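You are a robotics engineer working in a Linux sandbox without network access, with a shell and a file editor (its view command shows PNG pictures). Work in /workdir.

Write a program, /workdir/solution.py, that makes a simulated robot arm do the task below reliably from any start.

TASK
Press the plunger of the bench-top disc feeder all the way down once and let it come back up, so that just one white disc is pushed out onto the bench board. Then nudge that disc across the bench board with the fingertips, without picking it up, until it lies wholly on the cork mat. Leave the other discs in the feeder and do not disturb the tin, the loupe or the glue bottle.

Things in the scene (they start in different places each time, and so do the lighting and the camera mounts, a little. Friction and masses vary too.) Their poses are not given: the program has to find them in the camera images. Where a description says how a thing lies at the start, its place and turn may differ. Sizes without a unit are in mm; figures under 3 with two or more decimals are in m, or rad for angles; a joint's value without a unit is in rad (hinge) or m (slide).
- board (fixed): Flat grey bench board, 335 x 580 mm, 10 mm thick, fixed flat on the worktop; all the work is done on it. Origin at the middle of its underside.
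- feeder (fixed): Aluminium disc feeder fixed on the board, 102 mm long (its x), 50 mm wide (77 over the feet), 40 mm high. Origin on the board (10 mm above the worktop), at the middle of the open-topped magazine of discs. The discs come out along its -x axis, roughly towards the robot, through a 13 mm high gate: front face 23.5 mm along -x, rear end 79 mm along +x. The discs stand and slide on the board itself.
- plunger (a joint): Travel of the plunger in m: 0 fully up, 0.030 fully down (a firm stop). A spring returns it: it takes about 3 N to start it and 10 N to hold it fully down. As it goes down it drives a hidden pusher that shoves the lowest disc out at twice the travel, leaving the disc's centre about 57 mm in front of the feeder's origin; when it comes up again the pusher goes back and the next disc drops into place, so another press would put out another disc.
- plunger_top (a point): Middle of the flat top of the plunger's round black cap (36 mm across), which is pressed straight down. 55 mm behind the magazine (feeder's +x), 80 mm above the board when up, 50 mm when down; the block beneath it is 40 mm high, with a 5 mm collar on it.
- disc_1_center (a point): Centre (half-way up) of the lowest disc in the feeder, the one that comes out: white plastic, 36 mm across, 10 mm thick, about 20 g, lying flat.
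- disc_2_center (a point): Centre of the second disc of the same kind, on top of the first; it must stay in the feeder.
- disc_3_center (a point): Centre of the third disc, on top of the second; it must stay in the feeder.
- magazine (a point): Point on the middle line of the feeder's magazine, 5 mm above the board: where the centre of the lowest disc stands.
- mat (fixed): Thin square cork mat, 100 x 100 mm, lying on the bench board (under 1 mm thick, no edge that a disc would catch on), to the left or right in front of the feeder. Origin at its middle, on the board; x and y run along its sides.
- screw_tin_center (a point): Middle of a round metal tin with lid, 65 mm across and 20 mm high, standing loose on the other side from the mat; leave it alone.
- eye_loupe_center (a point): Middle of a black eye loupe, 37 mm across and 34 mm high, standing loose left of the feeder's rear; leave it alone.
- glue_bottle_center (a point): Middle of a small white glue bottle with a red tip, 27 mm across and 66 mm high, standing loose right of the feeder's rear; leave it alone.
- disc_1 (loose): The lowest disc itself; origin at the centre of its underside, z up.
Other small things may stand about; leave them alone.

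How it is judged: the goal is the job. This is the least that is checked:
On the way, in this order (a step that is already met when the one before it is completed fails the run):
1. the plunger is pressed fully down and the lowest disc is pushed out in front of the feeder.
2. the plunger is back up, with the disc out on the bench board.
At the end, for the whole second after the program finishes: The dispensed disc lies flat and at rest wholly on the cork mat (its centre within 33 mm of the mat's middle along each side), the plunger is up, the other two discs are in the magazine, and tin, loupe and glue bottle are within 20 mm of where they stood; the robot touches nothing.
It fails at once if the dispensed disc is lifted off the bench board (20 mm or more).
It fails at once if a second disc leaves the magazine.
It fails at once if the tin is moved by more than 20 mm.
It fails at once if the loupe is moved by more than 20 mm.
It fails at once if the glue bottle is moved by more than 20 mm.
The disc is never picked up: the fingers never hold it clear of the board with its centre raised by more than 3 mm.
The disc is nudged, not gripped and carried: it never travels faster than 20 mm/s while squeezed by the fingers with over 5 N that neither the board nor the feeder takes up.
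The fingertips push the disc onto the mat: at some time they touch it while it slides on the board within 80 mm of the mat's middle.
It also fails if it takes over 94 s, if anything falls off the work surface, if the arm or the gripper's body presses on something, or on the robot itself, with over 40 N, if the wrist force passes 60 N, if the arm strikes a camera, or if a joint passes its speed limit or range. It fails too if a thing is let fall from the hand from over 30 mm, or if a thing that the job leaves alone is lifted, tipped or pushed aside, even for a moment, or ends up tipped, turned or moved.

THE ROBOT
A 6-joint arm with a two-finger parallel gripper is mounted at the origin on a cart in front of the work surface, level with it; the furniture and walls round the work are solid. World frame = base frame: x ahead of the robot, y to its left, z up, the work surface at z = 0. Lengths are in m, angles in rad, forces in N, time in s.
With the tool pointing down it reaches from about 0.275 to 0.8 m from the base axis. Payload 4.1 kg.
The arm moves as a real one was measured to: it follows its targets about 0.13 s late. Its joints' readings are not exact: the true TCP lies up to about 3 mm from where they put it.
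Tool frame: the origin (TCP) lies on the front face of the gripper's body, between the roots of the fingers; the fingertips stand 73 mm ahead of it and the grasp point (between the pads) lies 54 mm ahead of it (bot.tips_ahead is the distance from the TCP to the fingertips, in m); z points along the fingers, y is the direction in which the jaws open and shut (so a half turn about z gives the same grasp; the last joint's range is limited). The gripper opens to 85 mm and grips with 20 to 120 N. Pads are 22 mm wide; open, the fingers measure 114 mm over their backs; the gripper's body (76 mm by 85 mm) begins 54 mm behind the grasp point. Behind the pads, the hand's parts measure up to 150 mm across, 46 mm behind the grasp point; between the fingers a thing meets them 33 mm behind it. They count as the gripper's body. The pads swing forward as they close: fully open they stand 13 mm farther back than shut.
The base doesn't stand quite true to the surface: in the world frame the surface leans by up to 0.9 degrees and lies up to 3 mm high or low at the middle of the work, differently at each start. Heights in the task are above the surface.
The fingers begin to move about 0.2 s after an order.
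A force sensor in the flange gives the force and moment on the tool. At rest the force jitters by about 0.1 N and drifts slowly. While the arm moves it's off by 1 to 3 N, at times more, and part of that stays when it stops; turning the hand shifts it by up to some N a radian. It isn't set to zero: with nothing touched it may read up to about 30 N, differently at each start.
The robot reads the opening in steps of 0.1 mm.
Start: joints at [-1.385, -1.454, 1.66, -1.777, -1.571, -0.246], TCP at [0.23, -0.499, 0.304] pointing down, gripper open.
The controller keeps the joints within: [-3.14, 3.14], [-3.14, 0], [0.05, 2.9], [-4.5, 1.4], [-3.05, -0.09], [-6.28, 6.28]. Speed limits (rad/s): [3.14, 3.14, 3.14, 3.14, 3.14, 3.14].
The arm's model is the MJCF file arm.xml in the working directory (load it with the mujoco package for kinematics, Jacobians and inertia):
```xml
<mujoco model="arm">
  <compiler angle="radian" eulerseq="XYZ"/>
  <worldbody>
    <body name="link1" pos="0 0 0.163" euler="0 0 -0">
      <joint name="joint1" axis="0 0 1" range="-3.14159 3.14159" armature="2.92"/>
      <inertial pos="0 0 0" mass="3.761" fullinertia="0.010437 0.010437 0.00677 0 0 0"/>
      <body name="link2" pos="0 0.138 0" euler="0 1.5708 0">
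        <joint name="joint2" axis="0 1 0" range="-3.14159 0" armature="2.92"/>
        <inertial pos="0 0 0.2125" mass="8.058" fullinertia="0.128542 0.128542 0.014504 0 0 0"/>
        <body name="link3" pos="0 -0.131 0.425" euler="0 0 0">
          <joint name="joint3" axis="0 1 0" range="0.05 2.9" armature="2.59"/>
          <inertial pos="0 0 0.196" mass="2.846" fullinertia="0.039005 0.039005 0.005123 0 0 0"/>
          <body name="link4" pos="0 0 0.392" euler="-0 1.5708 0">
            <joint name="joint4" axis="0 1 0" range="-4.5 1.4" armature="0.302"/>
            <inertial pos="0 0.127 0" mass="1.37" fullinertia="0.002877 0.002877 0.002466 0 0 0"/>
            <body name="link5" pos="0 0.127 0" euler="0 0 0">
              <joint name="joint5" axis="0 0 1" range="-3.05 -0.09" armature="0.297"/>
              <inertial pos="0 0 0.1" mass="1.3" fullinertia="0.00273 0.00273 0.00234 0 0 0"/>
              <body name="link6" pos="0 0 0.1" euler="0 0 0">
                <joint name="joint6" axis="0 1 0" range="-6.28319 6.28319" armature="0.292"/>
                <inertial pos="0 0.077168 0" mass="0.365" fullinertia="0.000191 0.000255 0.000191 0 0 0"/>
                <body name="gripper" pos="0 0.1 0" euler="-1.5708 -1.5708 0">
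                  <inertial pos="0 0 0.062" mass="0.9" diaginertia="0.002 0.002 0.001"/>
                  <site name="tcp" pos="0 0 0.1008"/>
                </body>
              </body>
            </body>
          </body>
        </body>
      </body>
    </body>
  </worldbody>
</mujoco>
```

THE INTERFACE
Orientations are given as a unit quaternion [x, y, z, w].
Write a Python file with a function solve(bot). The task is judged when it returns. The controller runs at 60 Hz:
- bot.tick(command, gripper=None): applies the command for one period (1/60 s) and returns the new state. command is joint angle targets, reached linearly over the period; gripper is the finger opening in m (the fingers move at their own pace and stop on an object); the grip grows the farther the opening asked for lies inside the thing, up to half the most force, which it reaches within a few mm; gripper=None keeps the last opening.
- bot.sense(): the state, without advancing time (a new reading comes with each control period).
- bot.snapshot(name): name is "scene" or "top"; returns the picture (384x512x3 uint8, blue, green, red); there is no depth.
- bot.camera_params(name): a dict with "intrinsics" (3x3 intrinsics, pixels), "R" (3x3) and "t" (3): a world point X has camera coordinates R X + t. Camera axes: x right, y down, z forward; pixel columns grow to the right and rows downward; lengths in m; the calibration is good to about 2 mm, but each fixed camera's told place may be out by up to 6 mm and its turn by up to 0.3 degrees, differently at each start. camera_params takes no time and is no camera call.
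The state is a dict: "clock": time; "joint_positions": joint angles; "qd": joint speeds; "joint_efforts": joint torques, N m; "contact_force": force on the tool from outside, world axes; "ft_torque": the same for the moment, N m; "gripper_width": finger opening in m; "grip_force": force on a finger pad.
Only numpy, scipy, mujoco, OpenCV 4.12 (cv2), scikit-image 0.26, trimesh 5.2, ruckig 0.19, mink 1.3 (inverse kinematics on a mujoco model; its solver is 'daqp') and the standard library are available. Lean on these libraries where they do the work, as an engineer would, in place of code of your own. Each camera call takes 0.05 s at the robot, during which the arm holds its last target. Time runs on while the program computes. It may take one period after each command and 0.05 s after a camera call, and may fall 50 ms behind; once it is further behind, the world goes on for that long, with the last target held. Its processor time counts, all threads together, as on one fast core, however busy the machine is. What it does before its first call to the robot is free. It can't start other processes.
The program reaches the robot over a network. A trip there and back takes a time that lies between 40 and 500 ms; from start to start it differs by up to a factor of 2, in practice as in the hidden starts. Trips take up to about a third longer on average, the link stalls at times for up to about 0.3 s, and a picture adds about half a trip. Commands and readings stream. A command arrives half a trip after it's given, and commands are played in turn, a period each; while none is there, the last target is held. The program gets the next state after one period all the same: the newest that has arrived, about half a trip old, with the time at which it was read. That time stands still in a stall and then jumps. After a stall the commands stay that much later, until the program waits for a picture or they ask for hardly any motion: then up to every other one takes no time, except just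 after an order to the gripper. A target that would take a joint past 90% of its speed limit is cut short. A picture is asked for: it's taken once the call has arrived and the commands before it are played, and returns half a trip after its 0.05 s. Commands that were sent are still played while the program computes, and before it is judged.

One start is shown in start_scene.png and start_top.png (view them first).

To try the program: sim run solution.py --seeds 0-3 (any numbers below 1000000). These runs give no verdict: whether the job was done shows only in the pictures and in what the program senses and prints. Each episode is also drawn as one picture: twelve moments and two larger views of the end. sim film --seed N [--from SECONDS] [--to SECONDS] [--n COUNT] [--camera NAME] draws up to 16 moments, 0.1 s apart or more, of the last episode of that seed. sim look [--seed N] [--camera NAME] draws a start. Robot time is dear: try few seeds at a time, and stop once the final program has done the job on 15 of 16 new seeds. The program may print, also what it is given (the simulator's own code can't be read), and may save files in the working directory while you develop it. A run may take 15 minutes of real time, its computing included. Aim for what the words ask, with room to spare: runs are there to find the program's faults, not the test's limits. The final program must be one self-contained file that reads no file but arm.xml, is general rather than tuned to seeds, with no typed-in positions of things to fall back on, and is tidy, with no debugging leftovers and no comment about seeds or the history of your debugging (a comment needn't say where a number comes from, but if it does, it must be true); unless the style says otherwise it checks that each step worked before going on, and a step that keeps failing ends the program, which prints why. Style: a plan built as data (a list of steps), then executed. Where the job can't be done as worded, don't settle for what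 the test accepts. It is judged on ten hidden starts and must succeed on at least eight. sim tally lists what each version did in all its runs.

View /workdir/start_scene.png

View /workdir/start_top.png

```bash
cd /workdir; ls -la; sim --help; sim run --help; sim look --help; sim film --help; nproc
```

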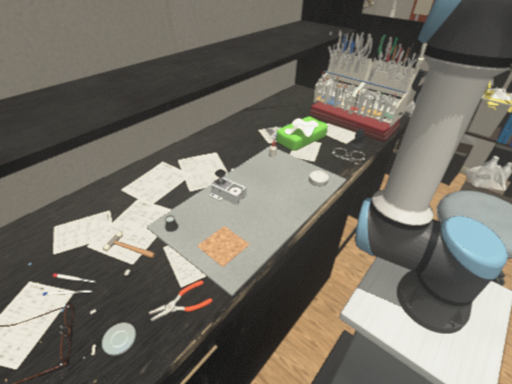

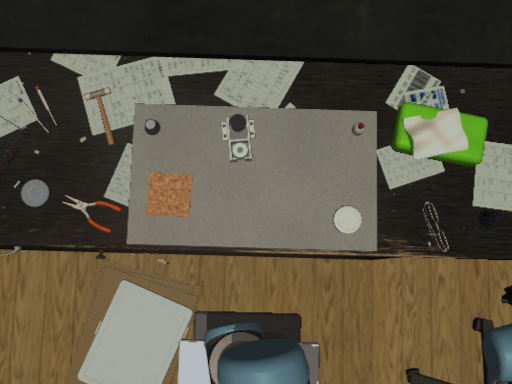

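```text
total 544
drwxr-xr-x  3 agent agent   4096 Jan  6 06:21 .
drwxr-xr-x 23 root  root    4096 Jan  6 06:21 ..
-rw-r--r--  1 agent agent   1908 Jan  1  1970 arm.xml
drwxr-xr-x  2 agent agent   4096 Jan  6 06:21 pics
-rw-r--r--  1 agent agent 293303 Jan  1  1970 start_scene.png
-rw-r--r--  1 agent agent 243239 Jan  1  1970 start_top.png
usage: sim [-h] {run,look,film,tally} ...

positional arguments:
  {run,look,film,tally}

options:
  -h, --help            show this help message and exit
usage: sim run [-h] [--seeds SEEDS] [--film] program

positional arguments:
  program

options:
  -h, --help     show this help message and exit
  --seeds SEEDS
  --film
usage: sim look [-h] [--seed SEED] [--camera CAMERA]

options:
  -h, --help       show this help message and exit
  --seed SEED
  --camera CAMERA
usage: sim film [-h] [--seed SEED] [--from START] [--to STOP] [--n N]
                [--camera CAMERA]

options:
  -h, --help       show this help message and exit
  --seed SEED
  --from START
  --to STOP
  --n N
  --camera CAMERA
4
```

```bash
cd /workdir; mkdir -p data; cat > grab.py <<'E'
import numpy as np, pickle, time, os
def solve(bot):
    d={}
    s=bot.sense(); print(s, bot.tips_ahead, [a for a in dir(bot) if not a.startswith('_')])
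    for c in ('top','scene'):
        d[c]=[]
        for i in range(3):
            d[c].append(bot.snapshot(c)); print(bot.sense()['clock'])
        d[c+'_p']=bot.camera_params(c); print(d[c+'_p'])
    n=len(os.listdir('data'))
    pickle.dump(d,open('data/g%d.pkl'%time.time_ns(),'wb'))
E
sim run grab.py --seeds 0-1; ls data pics
```

```text
seed 0: ran (4.08 s)
  peaks (forces smoothed over 0.04 s; joint_speed as a share of its limit): {'wrist_N': 0.02, 'joint_speed': 0.0}
  printed:
    {'clock': 0.0, 'joint_positions': array([-1.385112, -1.4535  ,  1.66002 , -1.777296, -1.5708  , -0.246132]), 'qd': array([ 0.00118027, -0.00077952, -0.00342497, -0.00117188, -0.00252064,
            0.00017047]), 'joint_efforts': array([-1.55312815e-01, -2.75981641e+01, -2.27501981e+01, -2.54414488e+00,
           -8.48064628e-04,  2.91175841e-03]), 'contact_force': array([  5.89481913,  11.29615847, -18.91891609]), 'ft_torque': array([ 0.35969783, -0.02007002,  0.10098999]), 'grip_force': 0.0, 'gripper_width': 0.08544600000000001} 0.0726 ['PlanningError', 'camera_params', 'sense', 'snapshot', 'tick', 'tips_ahead']
    0.3333
    0.7917
    1.25
    {'intrinsics': array([[591.25022659,   0.        , 254.17253507],
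           [  0.        , 591.25022659, 184.70877863],
           [  0.        ,   0.        ,   1.        ]]), 'R': array([[ 0.00261452, -0.99997777, -0.00613308],
           [-0.98739569, -0.00161096, -0.15826296],
           [ 0.15824956,  0.00646956, -0.98737795]]), 't': array([0.03296893, 0.52564128, 1.31554213])}
    1.7083
    2.1833
    2.6417
    {'intrinsics': array([[301.63044601,   0.        , 257.07847523],
           [  0.        , 301.63044601, 190.40806364],
           [  0.        ,   0.        ,   1.        ]]), 'R': array([[-0.80904624, -0.58722081, -0.02481719],
           [-0.36297872,  0.53241392, -0.76471032],
           [ 0.46226683, -0.6096779 , -0.64389614]]), 't': array([0.3970924 , 0.23700263, 0.67918208])}
seed 1: ran (3.78 s)
  peaks (forces smoothed over 0.04 s; joint_speed as a share of its limit): {'wrist_N': 0.03, 'joint_speed': 0.0}
  printed:
    {'clock': 0.0, 'joint_positions': array([-1.3851  , -1.453488,  1.660008, -1.777308, -1.5708  , -0.246096]), 'qd': array([-3.08748533e-04,  7.97325341e-04, -2.61342978e-03, -6.23656357e-05,
            3.36797967e-03,  2.06688828e-03]), 'joint_efforts': array([ 3.39306013e-01, -2.78722063e+01, -2.27059632e+01, -2.53192703e+00,
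            2.97030474e-02,  6.89164089e-03]), 'contact_force': array([  1.67287902, -10.79297366,  -4.87914634]), 'ft_torque': array([0.03465423, 0.0089445 , 0.00491694]), 'grip_force': 0.0, 'gripper_width': 0.08544600000000001} 0.0726 ['PlanningError', 'camera_params', 'sense', 'snapshot', 'tick', 'tips_ahead']
    0.3
    0.7083
    1.125
    {'intrinsics': array([[591.25022659,   0.        , 254.17253507],
           [  0.        , 591.25022659, 184.70877863],
           [  0.        ,   0.        ,   1.        ]]), 'R': array([[-0.01908974, -0.99980433,  0.00518557],
           [-0.99236261,  0.01831495, -0.12198775],
           [ 0.12186891, -0.00747468, -0.99251806]]), 't': array([0.0263843 , 0.49226124, 1.32725086])}
    1.5417
    1.9583
    2.3667
    {'intrinsics': array([[301.63044601,   0.        , 257.07847523],
           [  0.        , 301.63044601, 190.40806364],
           [  0.        ,   0.        ,   1.        ]]), 'R': array([[-0.77416772, -0.63295427,  0.00576551],
           [-0.41228337,  0.49731141, -0.76335037],
           [ 0.48029862, -0.59333824, -0.64595895]]), 't': array([0.43213571, 0.256855  , 0.67317768])}
2 run
data:
g1799216508003440445.pkl
g1799216508256172557.pkl

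pics:
```

```bash
cd /workdir; sed -i 's/print(s, bot.tips.*//; s/; print(bot.sense.*//; s/; print(d\[.*//' grab.py; sed -i 's/s=bot.sense(); /pass/' grab.py; sim run grab.py --seeds 2-9 | grep seed; sim look --seed 0; ls pics
cat > v1.py <<'E'
import numpy as np,pickle,glob,cv2
fs=sorted(glob.glob('data/g*.pkl'))
def ortho(img,p,z,x0=0.3,x1=0.8,y0=-0.35,y1=0.35,res=0.001):
    xs=np.arange(x1,x0,-res);ys=np.arange(y1,y0,-res)
    X,Y=np.meshgrid(xs,ys,indexing='ij')
    P=np.stack([X,Y,np.full_like(X,z)],-1)@p['R'].T+p['t']
    u=P@p['intrinsics'].T;u=(u[...,:2]/u[...,2:]).astype('f')
    return cv2.remap(img,u[...,0],u[...,1],cv2.INTER_CUBIC)
if __name__=='__main__':
    o=[]
    for f in fs:
        d=pickle.load(open(f,'rb'))
        print(-d['top_p']['R'].T@d['top_p']['t'],-d['scene_p']['R'].T@d['scene_p']['t'],np.std(d['top'][0].astype(float)-d['top'][1]))
        o.append(np.hstack([ortho(np.mean(d[c],0).astype('uint8'),d[c+'_p'],0.01,res=.0015) for c in ('top','scene')]))
    cv2.imwrite('a.png',np.hstack([np.vstack(o[:5]),np.vstack(o[5:10])]))
E
python v1.py
```

View /workdir/a.png

```text
seed 2: ran (3.98 s)
seed 3: ran (3.72 s)
seed 4: ran (4.18 s)
seed 5: ran (4.02 s)
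seed 6: ran (4.27 s)
seed 7: ran (4.13 s)
seed 8: ran (3.68 s)
seed 9: ran (5.06 s)
picture: /workdir/pics/look_1.png
look_1.png
[0.32725471 0.02728417 1.37723347] [0.11711625 0.54520728 0.62842403] 1.010439343690874
[0.31074576 0.02530401 1.38232904] [0.09332967 0.52107972 0.62841579] 0.994839033222774
[0.29089654 0.012174   1.39333964] [0.08866677 0.53496143 0.62796173] 1.0298507528327692
[0.29273129 0.00402493 1.40264969] [0.0868339  0.5194348  0.63354695] 0.9975861471881036
[0.28716445 0.00648458 1.40077906] [0.10024202 0.54590577 0.62877238] 1.033864458361894
[0.32445602 0.02799544 1.37625018] [0.11026892 0.55021213 0.6508473 ] 1.0171604689121596
[0.30957379 0.00215625 1.40709851] [0.11786295 0.55248187 0.65476837] 1.0345114879816786
[0.30184022 0.01836956 1.3718204 ] [0.0748712  0.52541172 0.62296311] 1.0770931004027346
[0.29292047 0.03273771 1.39436341] [0.0816506  0.54657125 0.64290329] 1.0224813135081825
[0.29848789 0.02725267 1.40028413] [0.09597349 0.56181561 0.62252451] 1.0233552849551801
```

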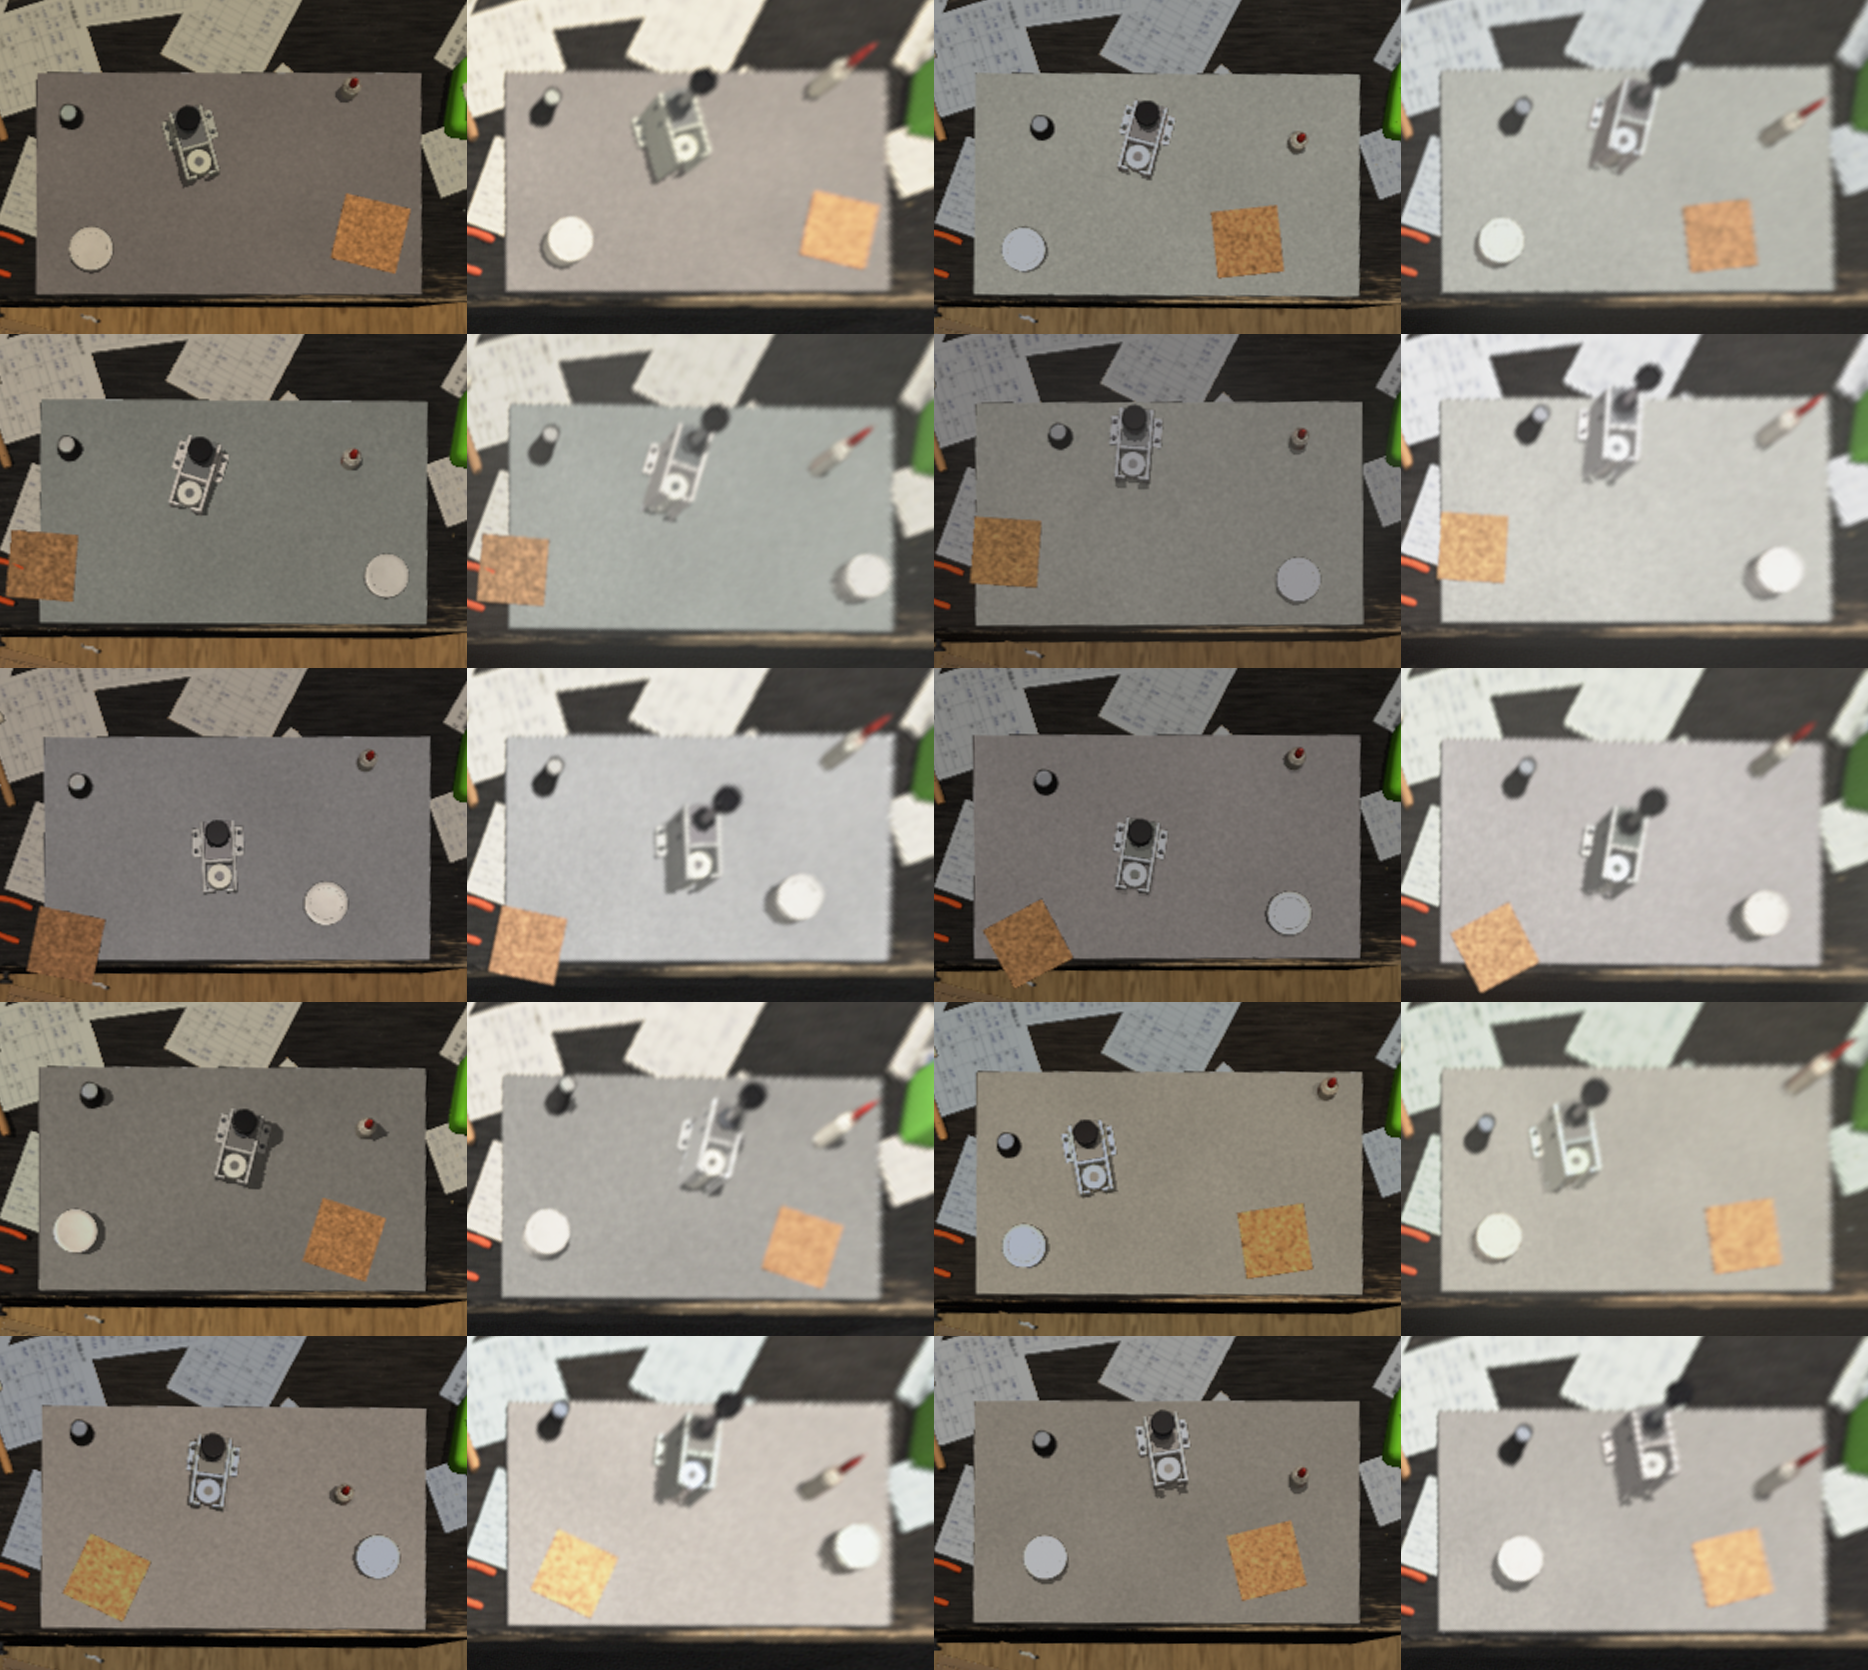

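```bash
cd /workdir; cat > v2.py <<'E'
from v1 import *
d=pickle.load(open(fs[5],'rb'))
g=lambda im:(255*(np.mean(im,0)/255)**.55).astype('uint8')
cv2.imwrite('a.png',np.hstack([cv2.resize(g(d[c]),None,fx=2,fy=2,interpolation=cv2.INTER_CUBIC) for c in('top','scene')]))
o=[]
cs=[(.58,.055),(.58,.06),(.465,.02),(.55,-.01),(.61,.03),(.59,.03),(.62,.05),(.465,.04),(.55,.115),(.62,0.01)]
for f,(x,y) in zip(fs,cs):
    d=pickle.load(open(f,'rb'))
    o.append(ortho(d['top'][0],d['top_p'],0.05,x-.09,x+.08999,y-.07,y+.06999,0.0004))
cv2.imwrite('b.png',np.vstack([np.hstack(o[:5]),np.hstack(o[5:])]))
E
python v2.py
```

View /workdir/a.png

View /workdir/b.png

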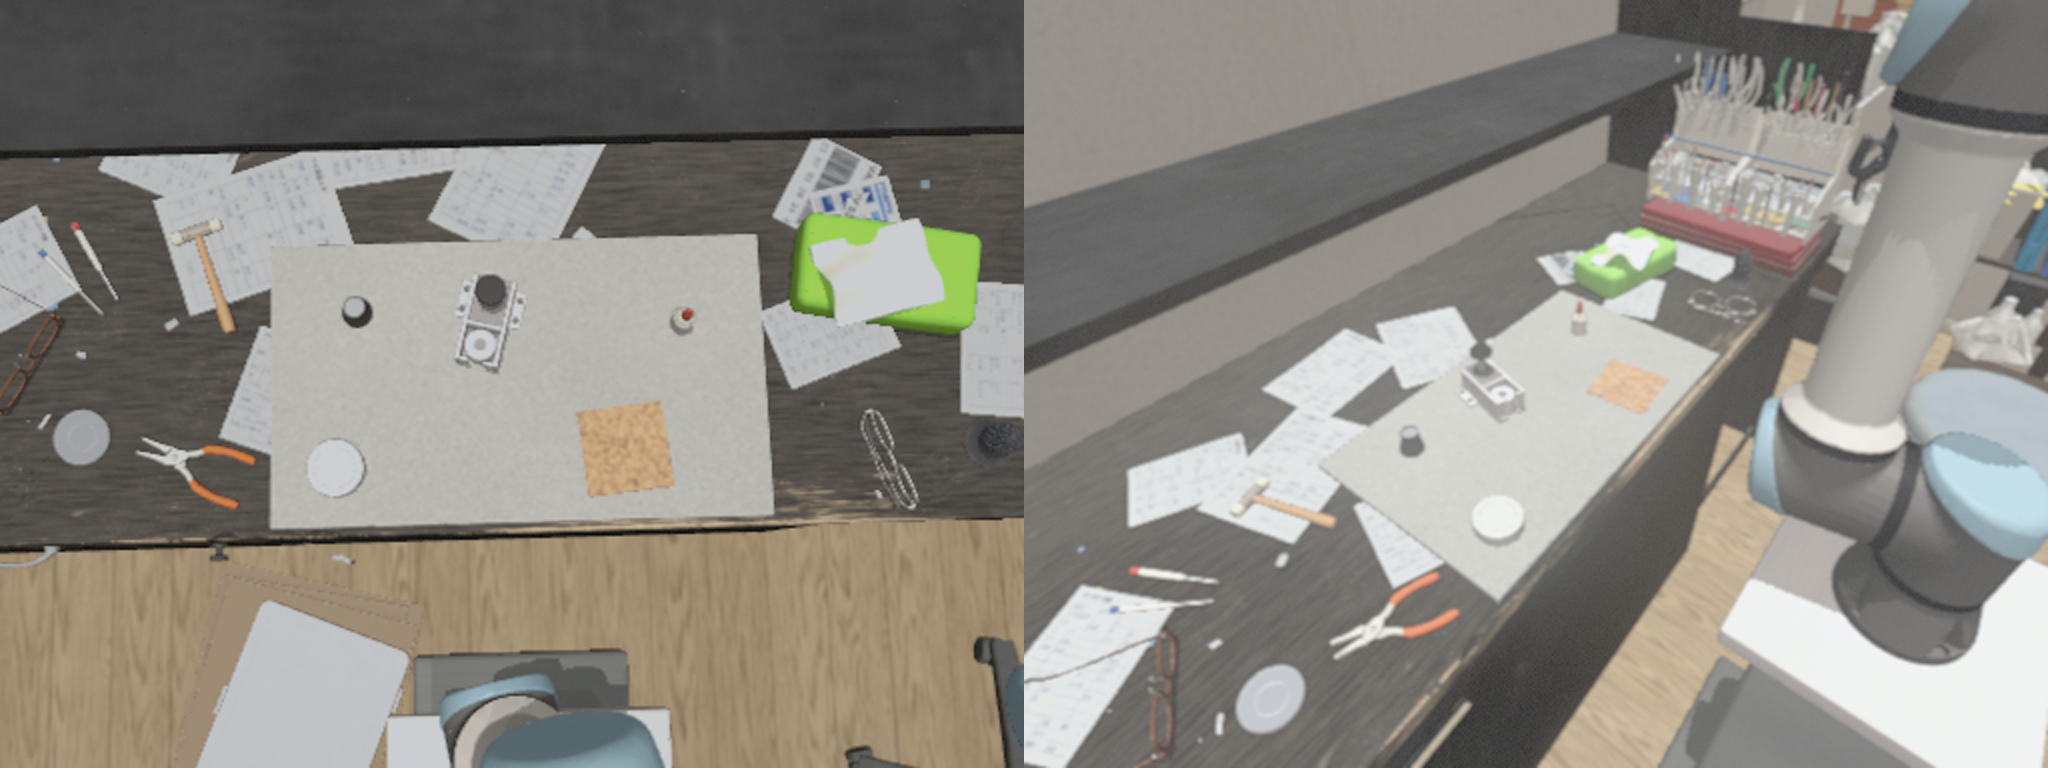

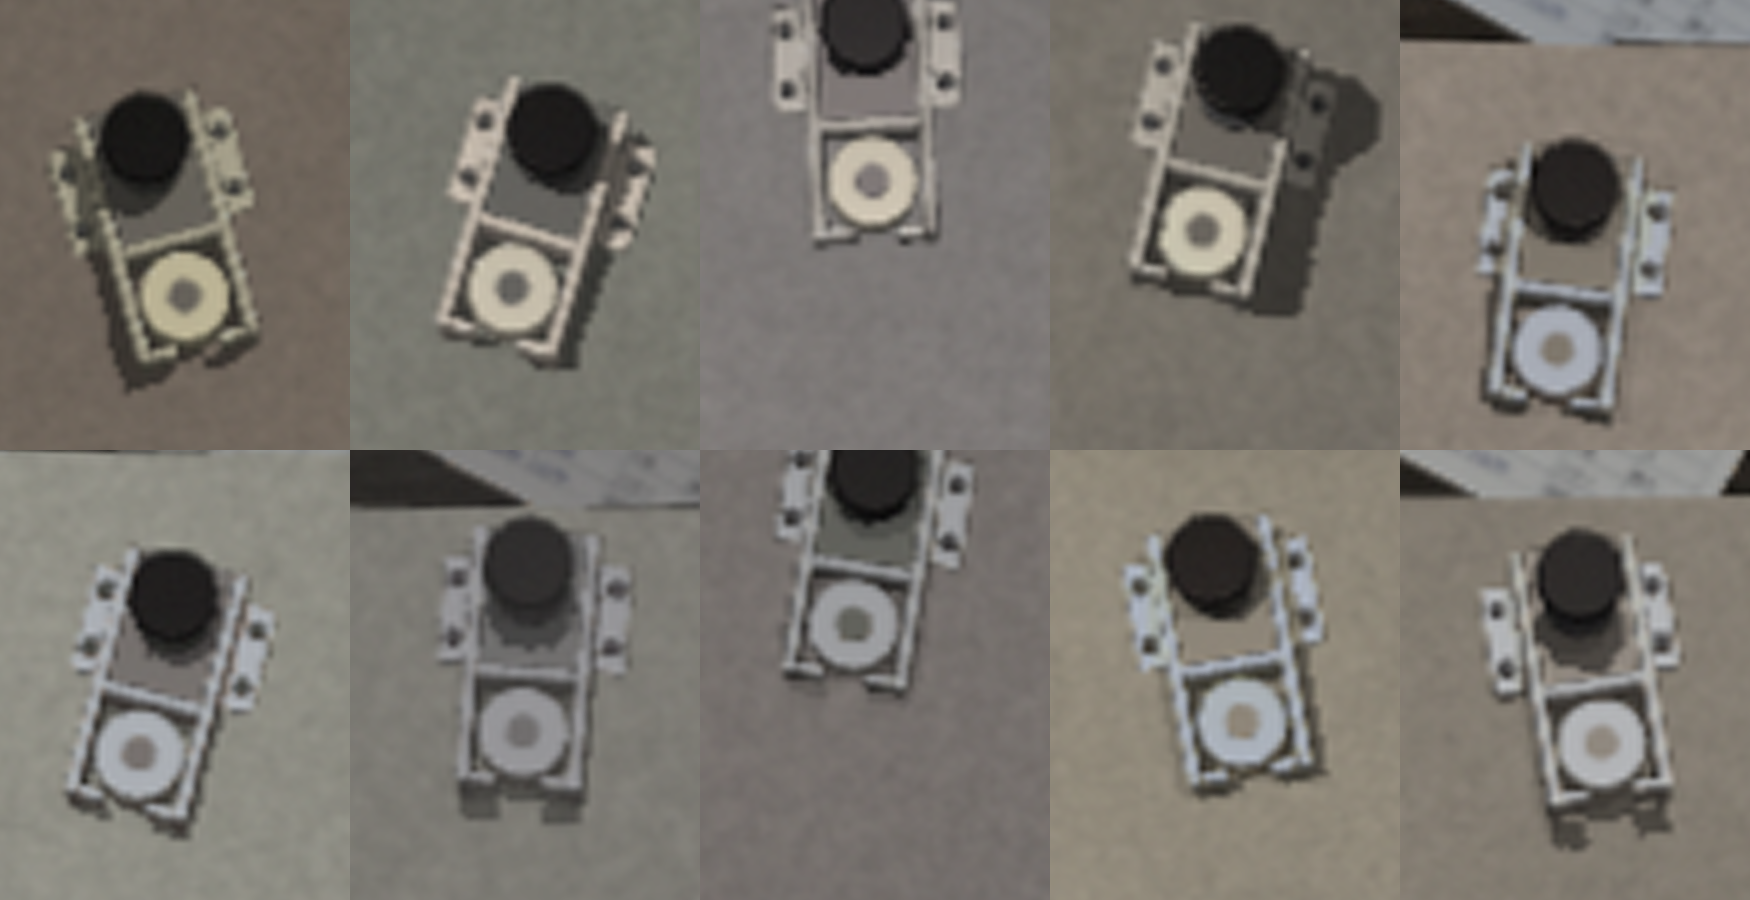

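```bash
cd /workdir; cat > v3.py <<'E'
from v1 import *
d=pickle.load(open(fs[5],'rb'))
def ray(p,u,v):
    o=-p['R'].T@p['t'];r=p['R'].T@np.linalg.solve(p['intrinsics'],[u,v,1]);return o,r
def tri(a,b):
    o1,r1=ray(d['top_p'],*a);o2,r2=ray(d['scene_p'],*b)
    s=np.linalg.solve(np.c_[r1[[0,2]],-r2[[0,2]]],(o2-o1)[[0,2]]);return o1+s[0]*r1,o2+s[1]*r2
print(tri((256,73),(150,119)))
print(tri((256,69),(150,111)))
print(tri((256,73),(0,186)))
E
python v3.py
```

```text
(array([0.6980022 , 0.00519202, 0.31615719]), array([0.6980022 , 0.19619596, 0.31615719]))
(array([0.69952207, 0.00531367, 0.33359155]), array([0.69952207, 0.19052878, 0.33359155]))
(array([0.69920918, 0.00511834, 0.31273188]), array([0.69920918, 0.50607533, 0.31273188]))
```

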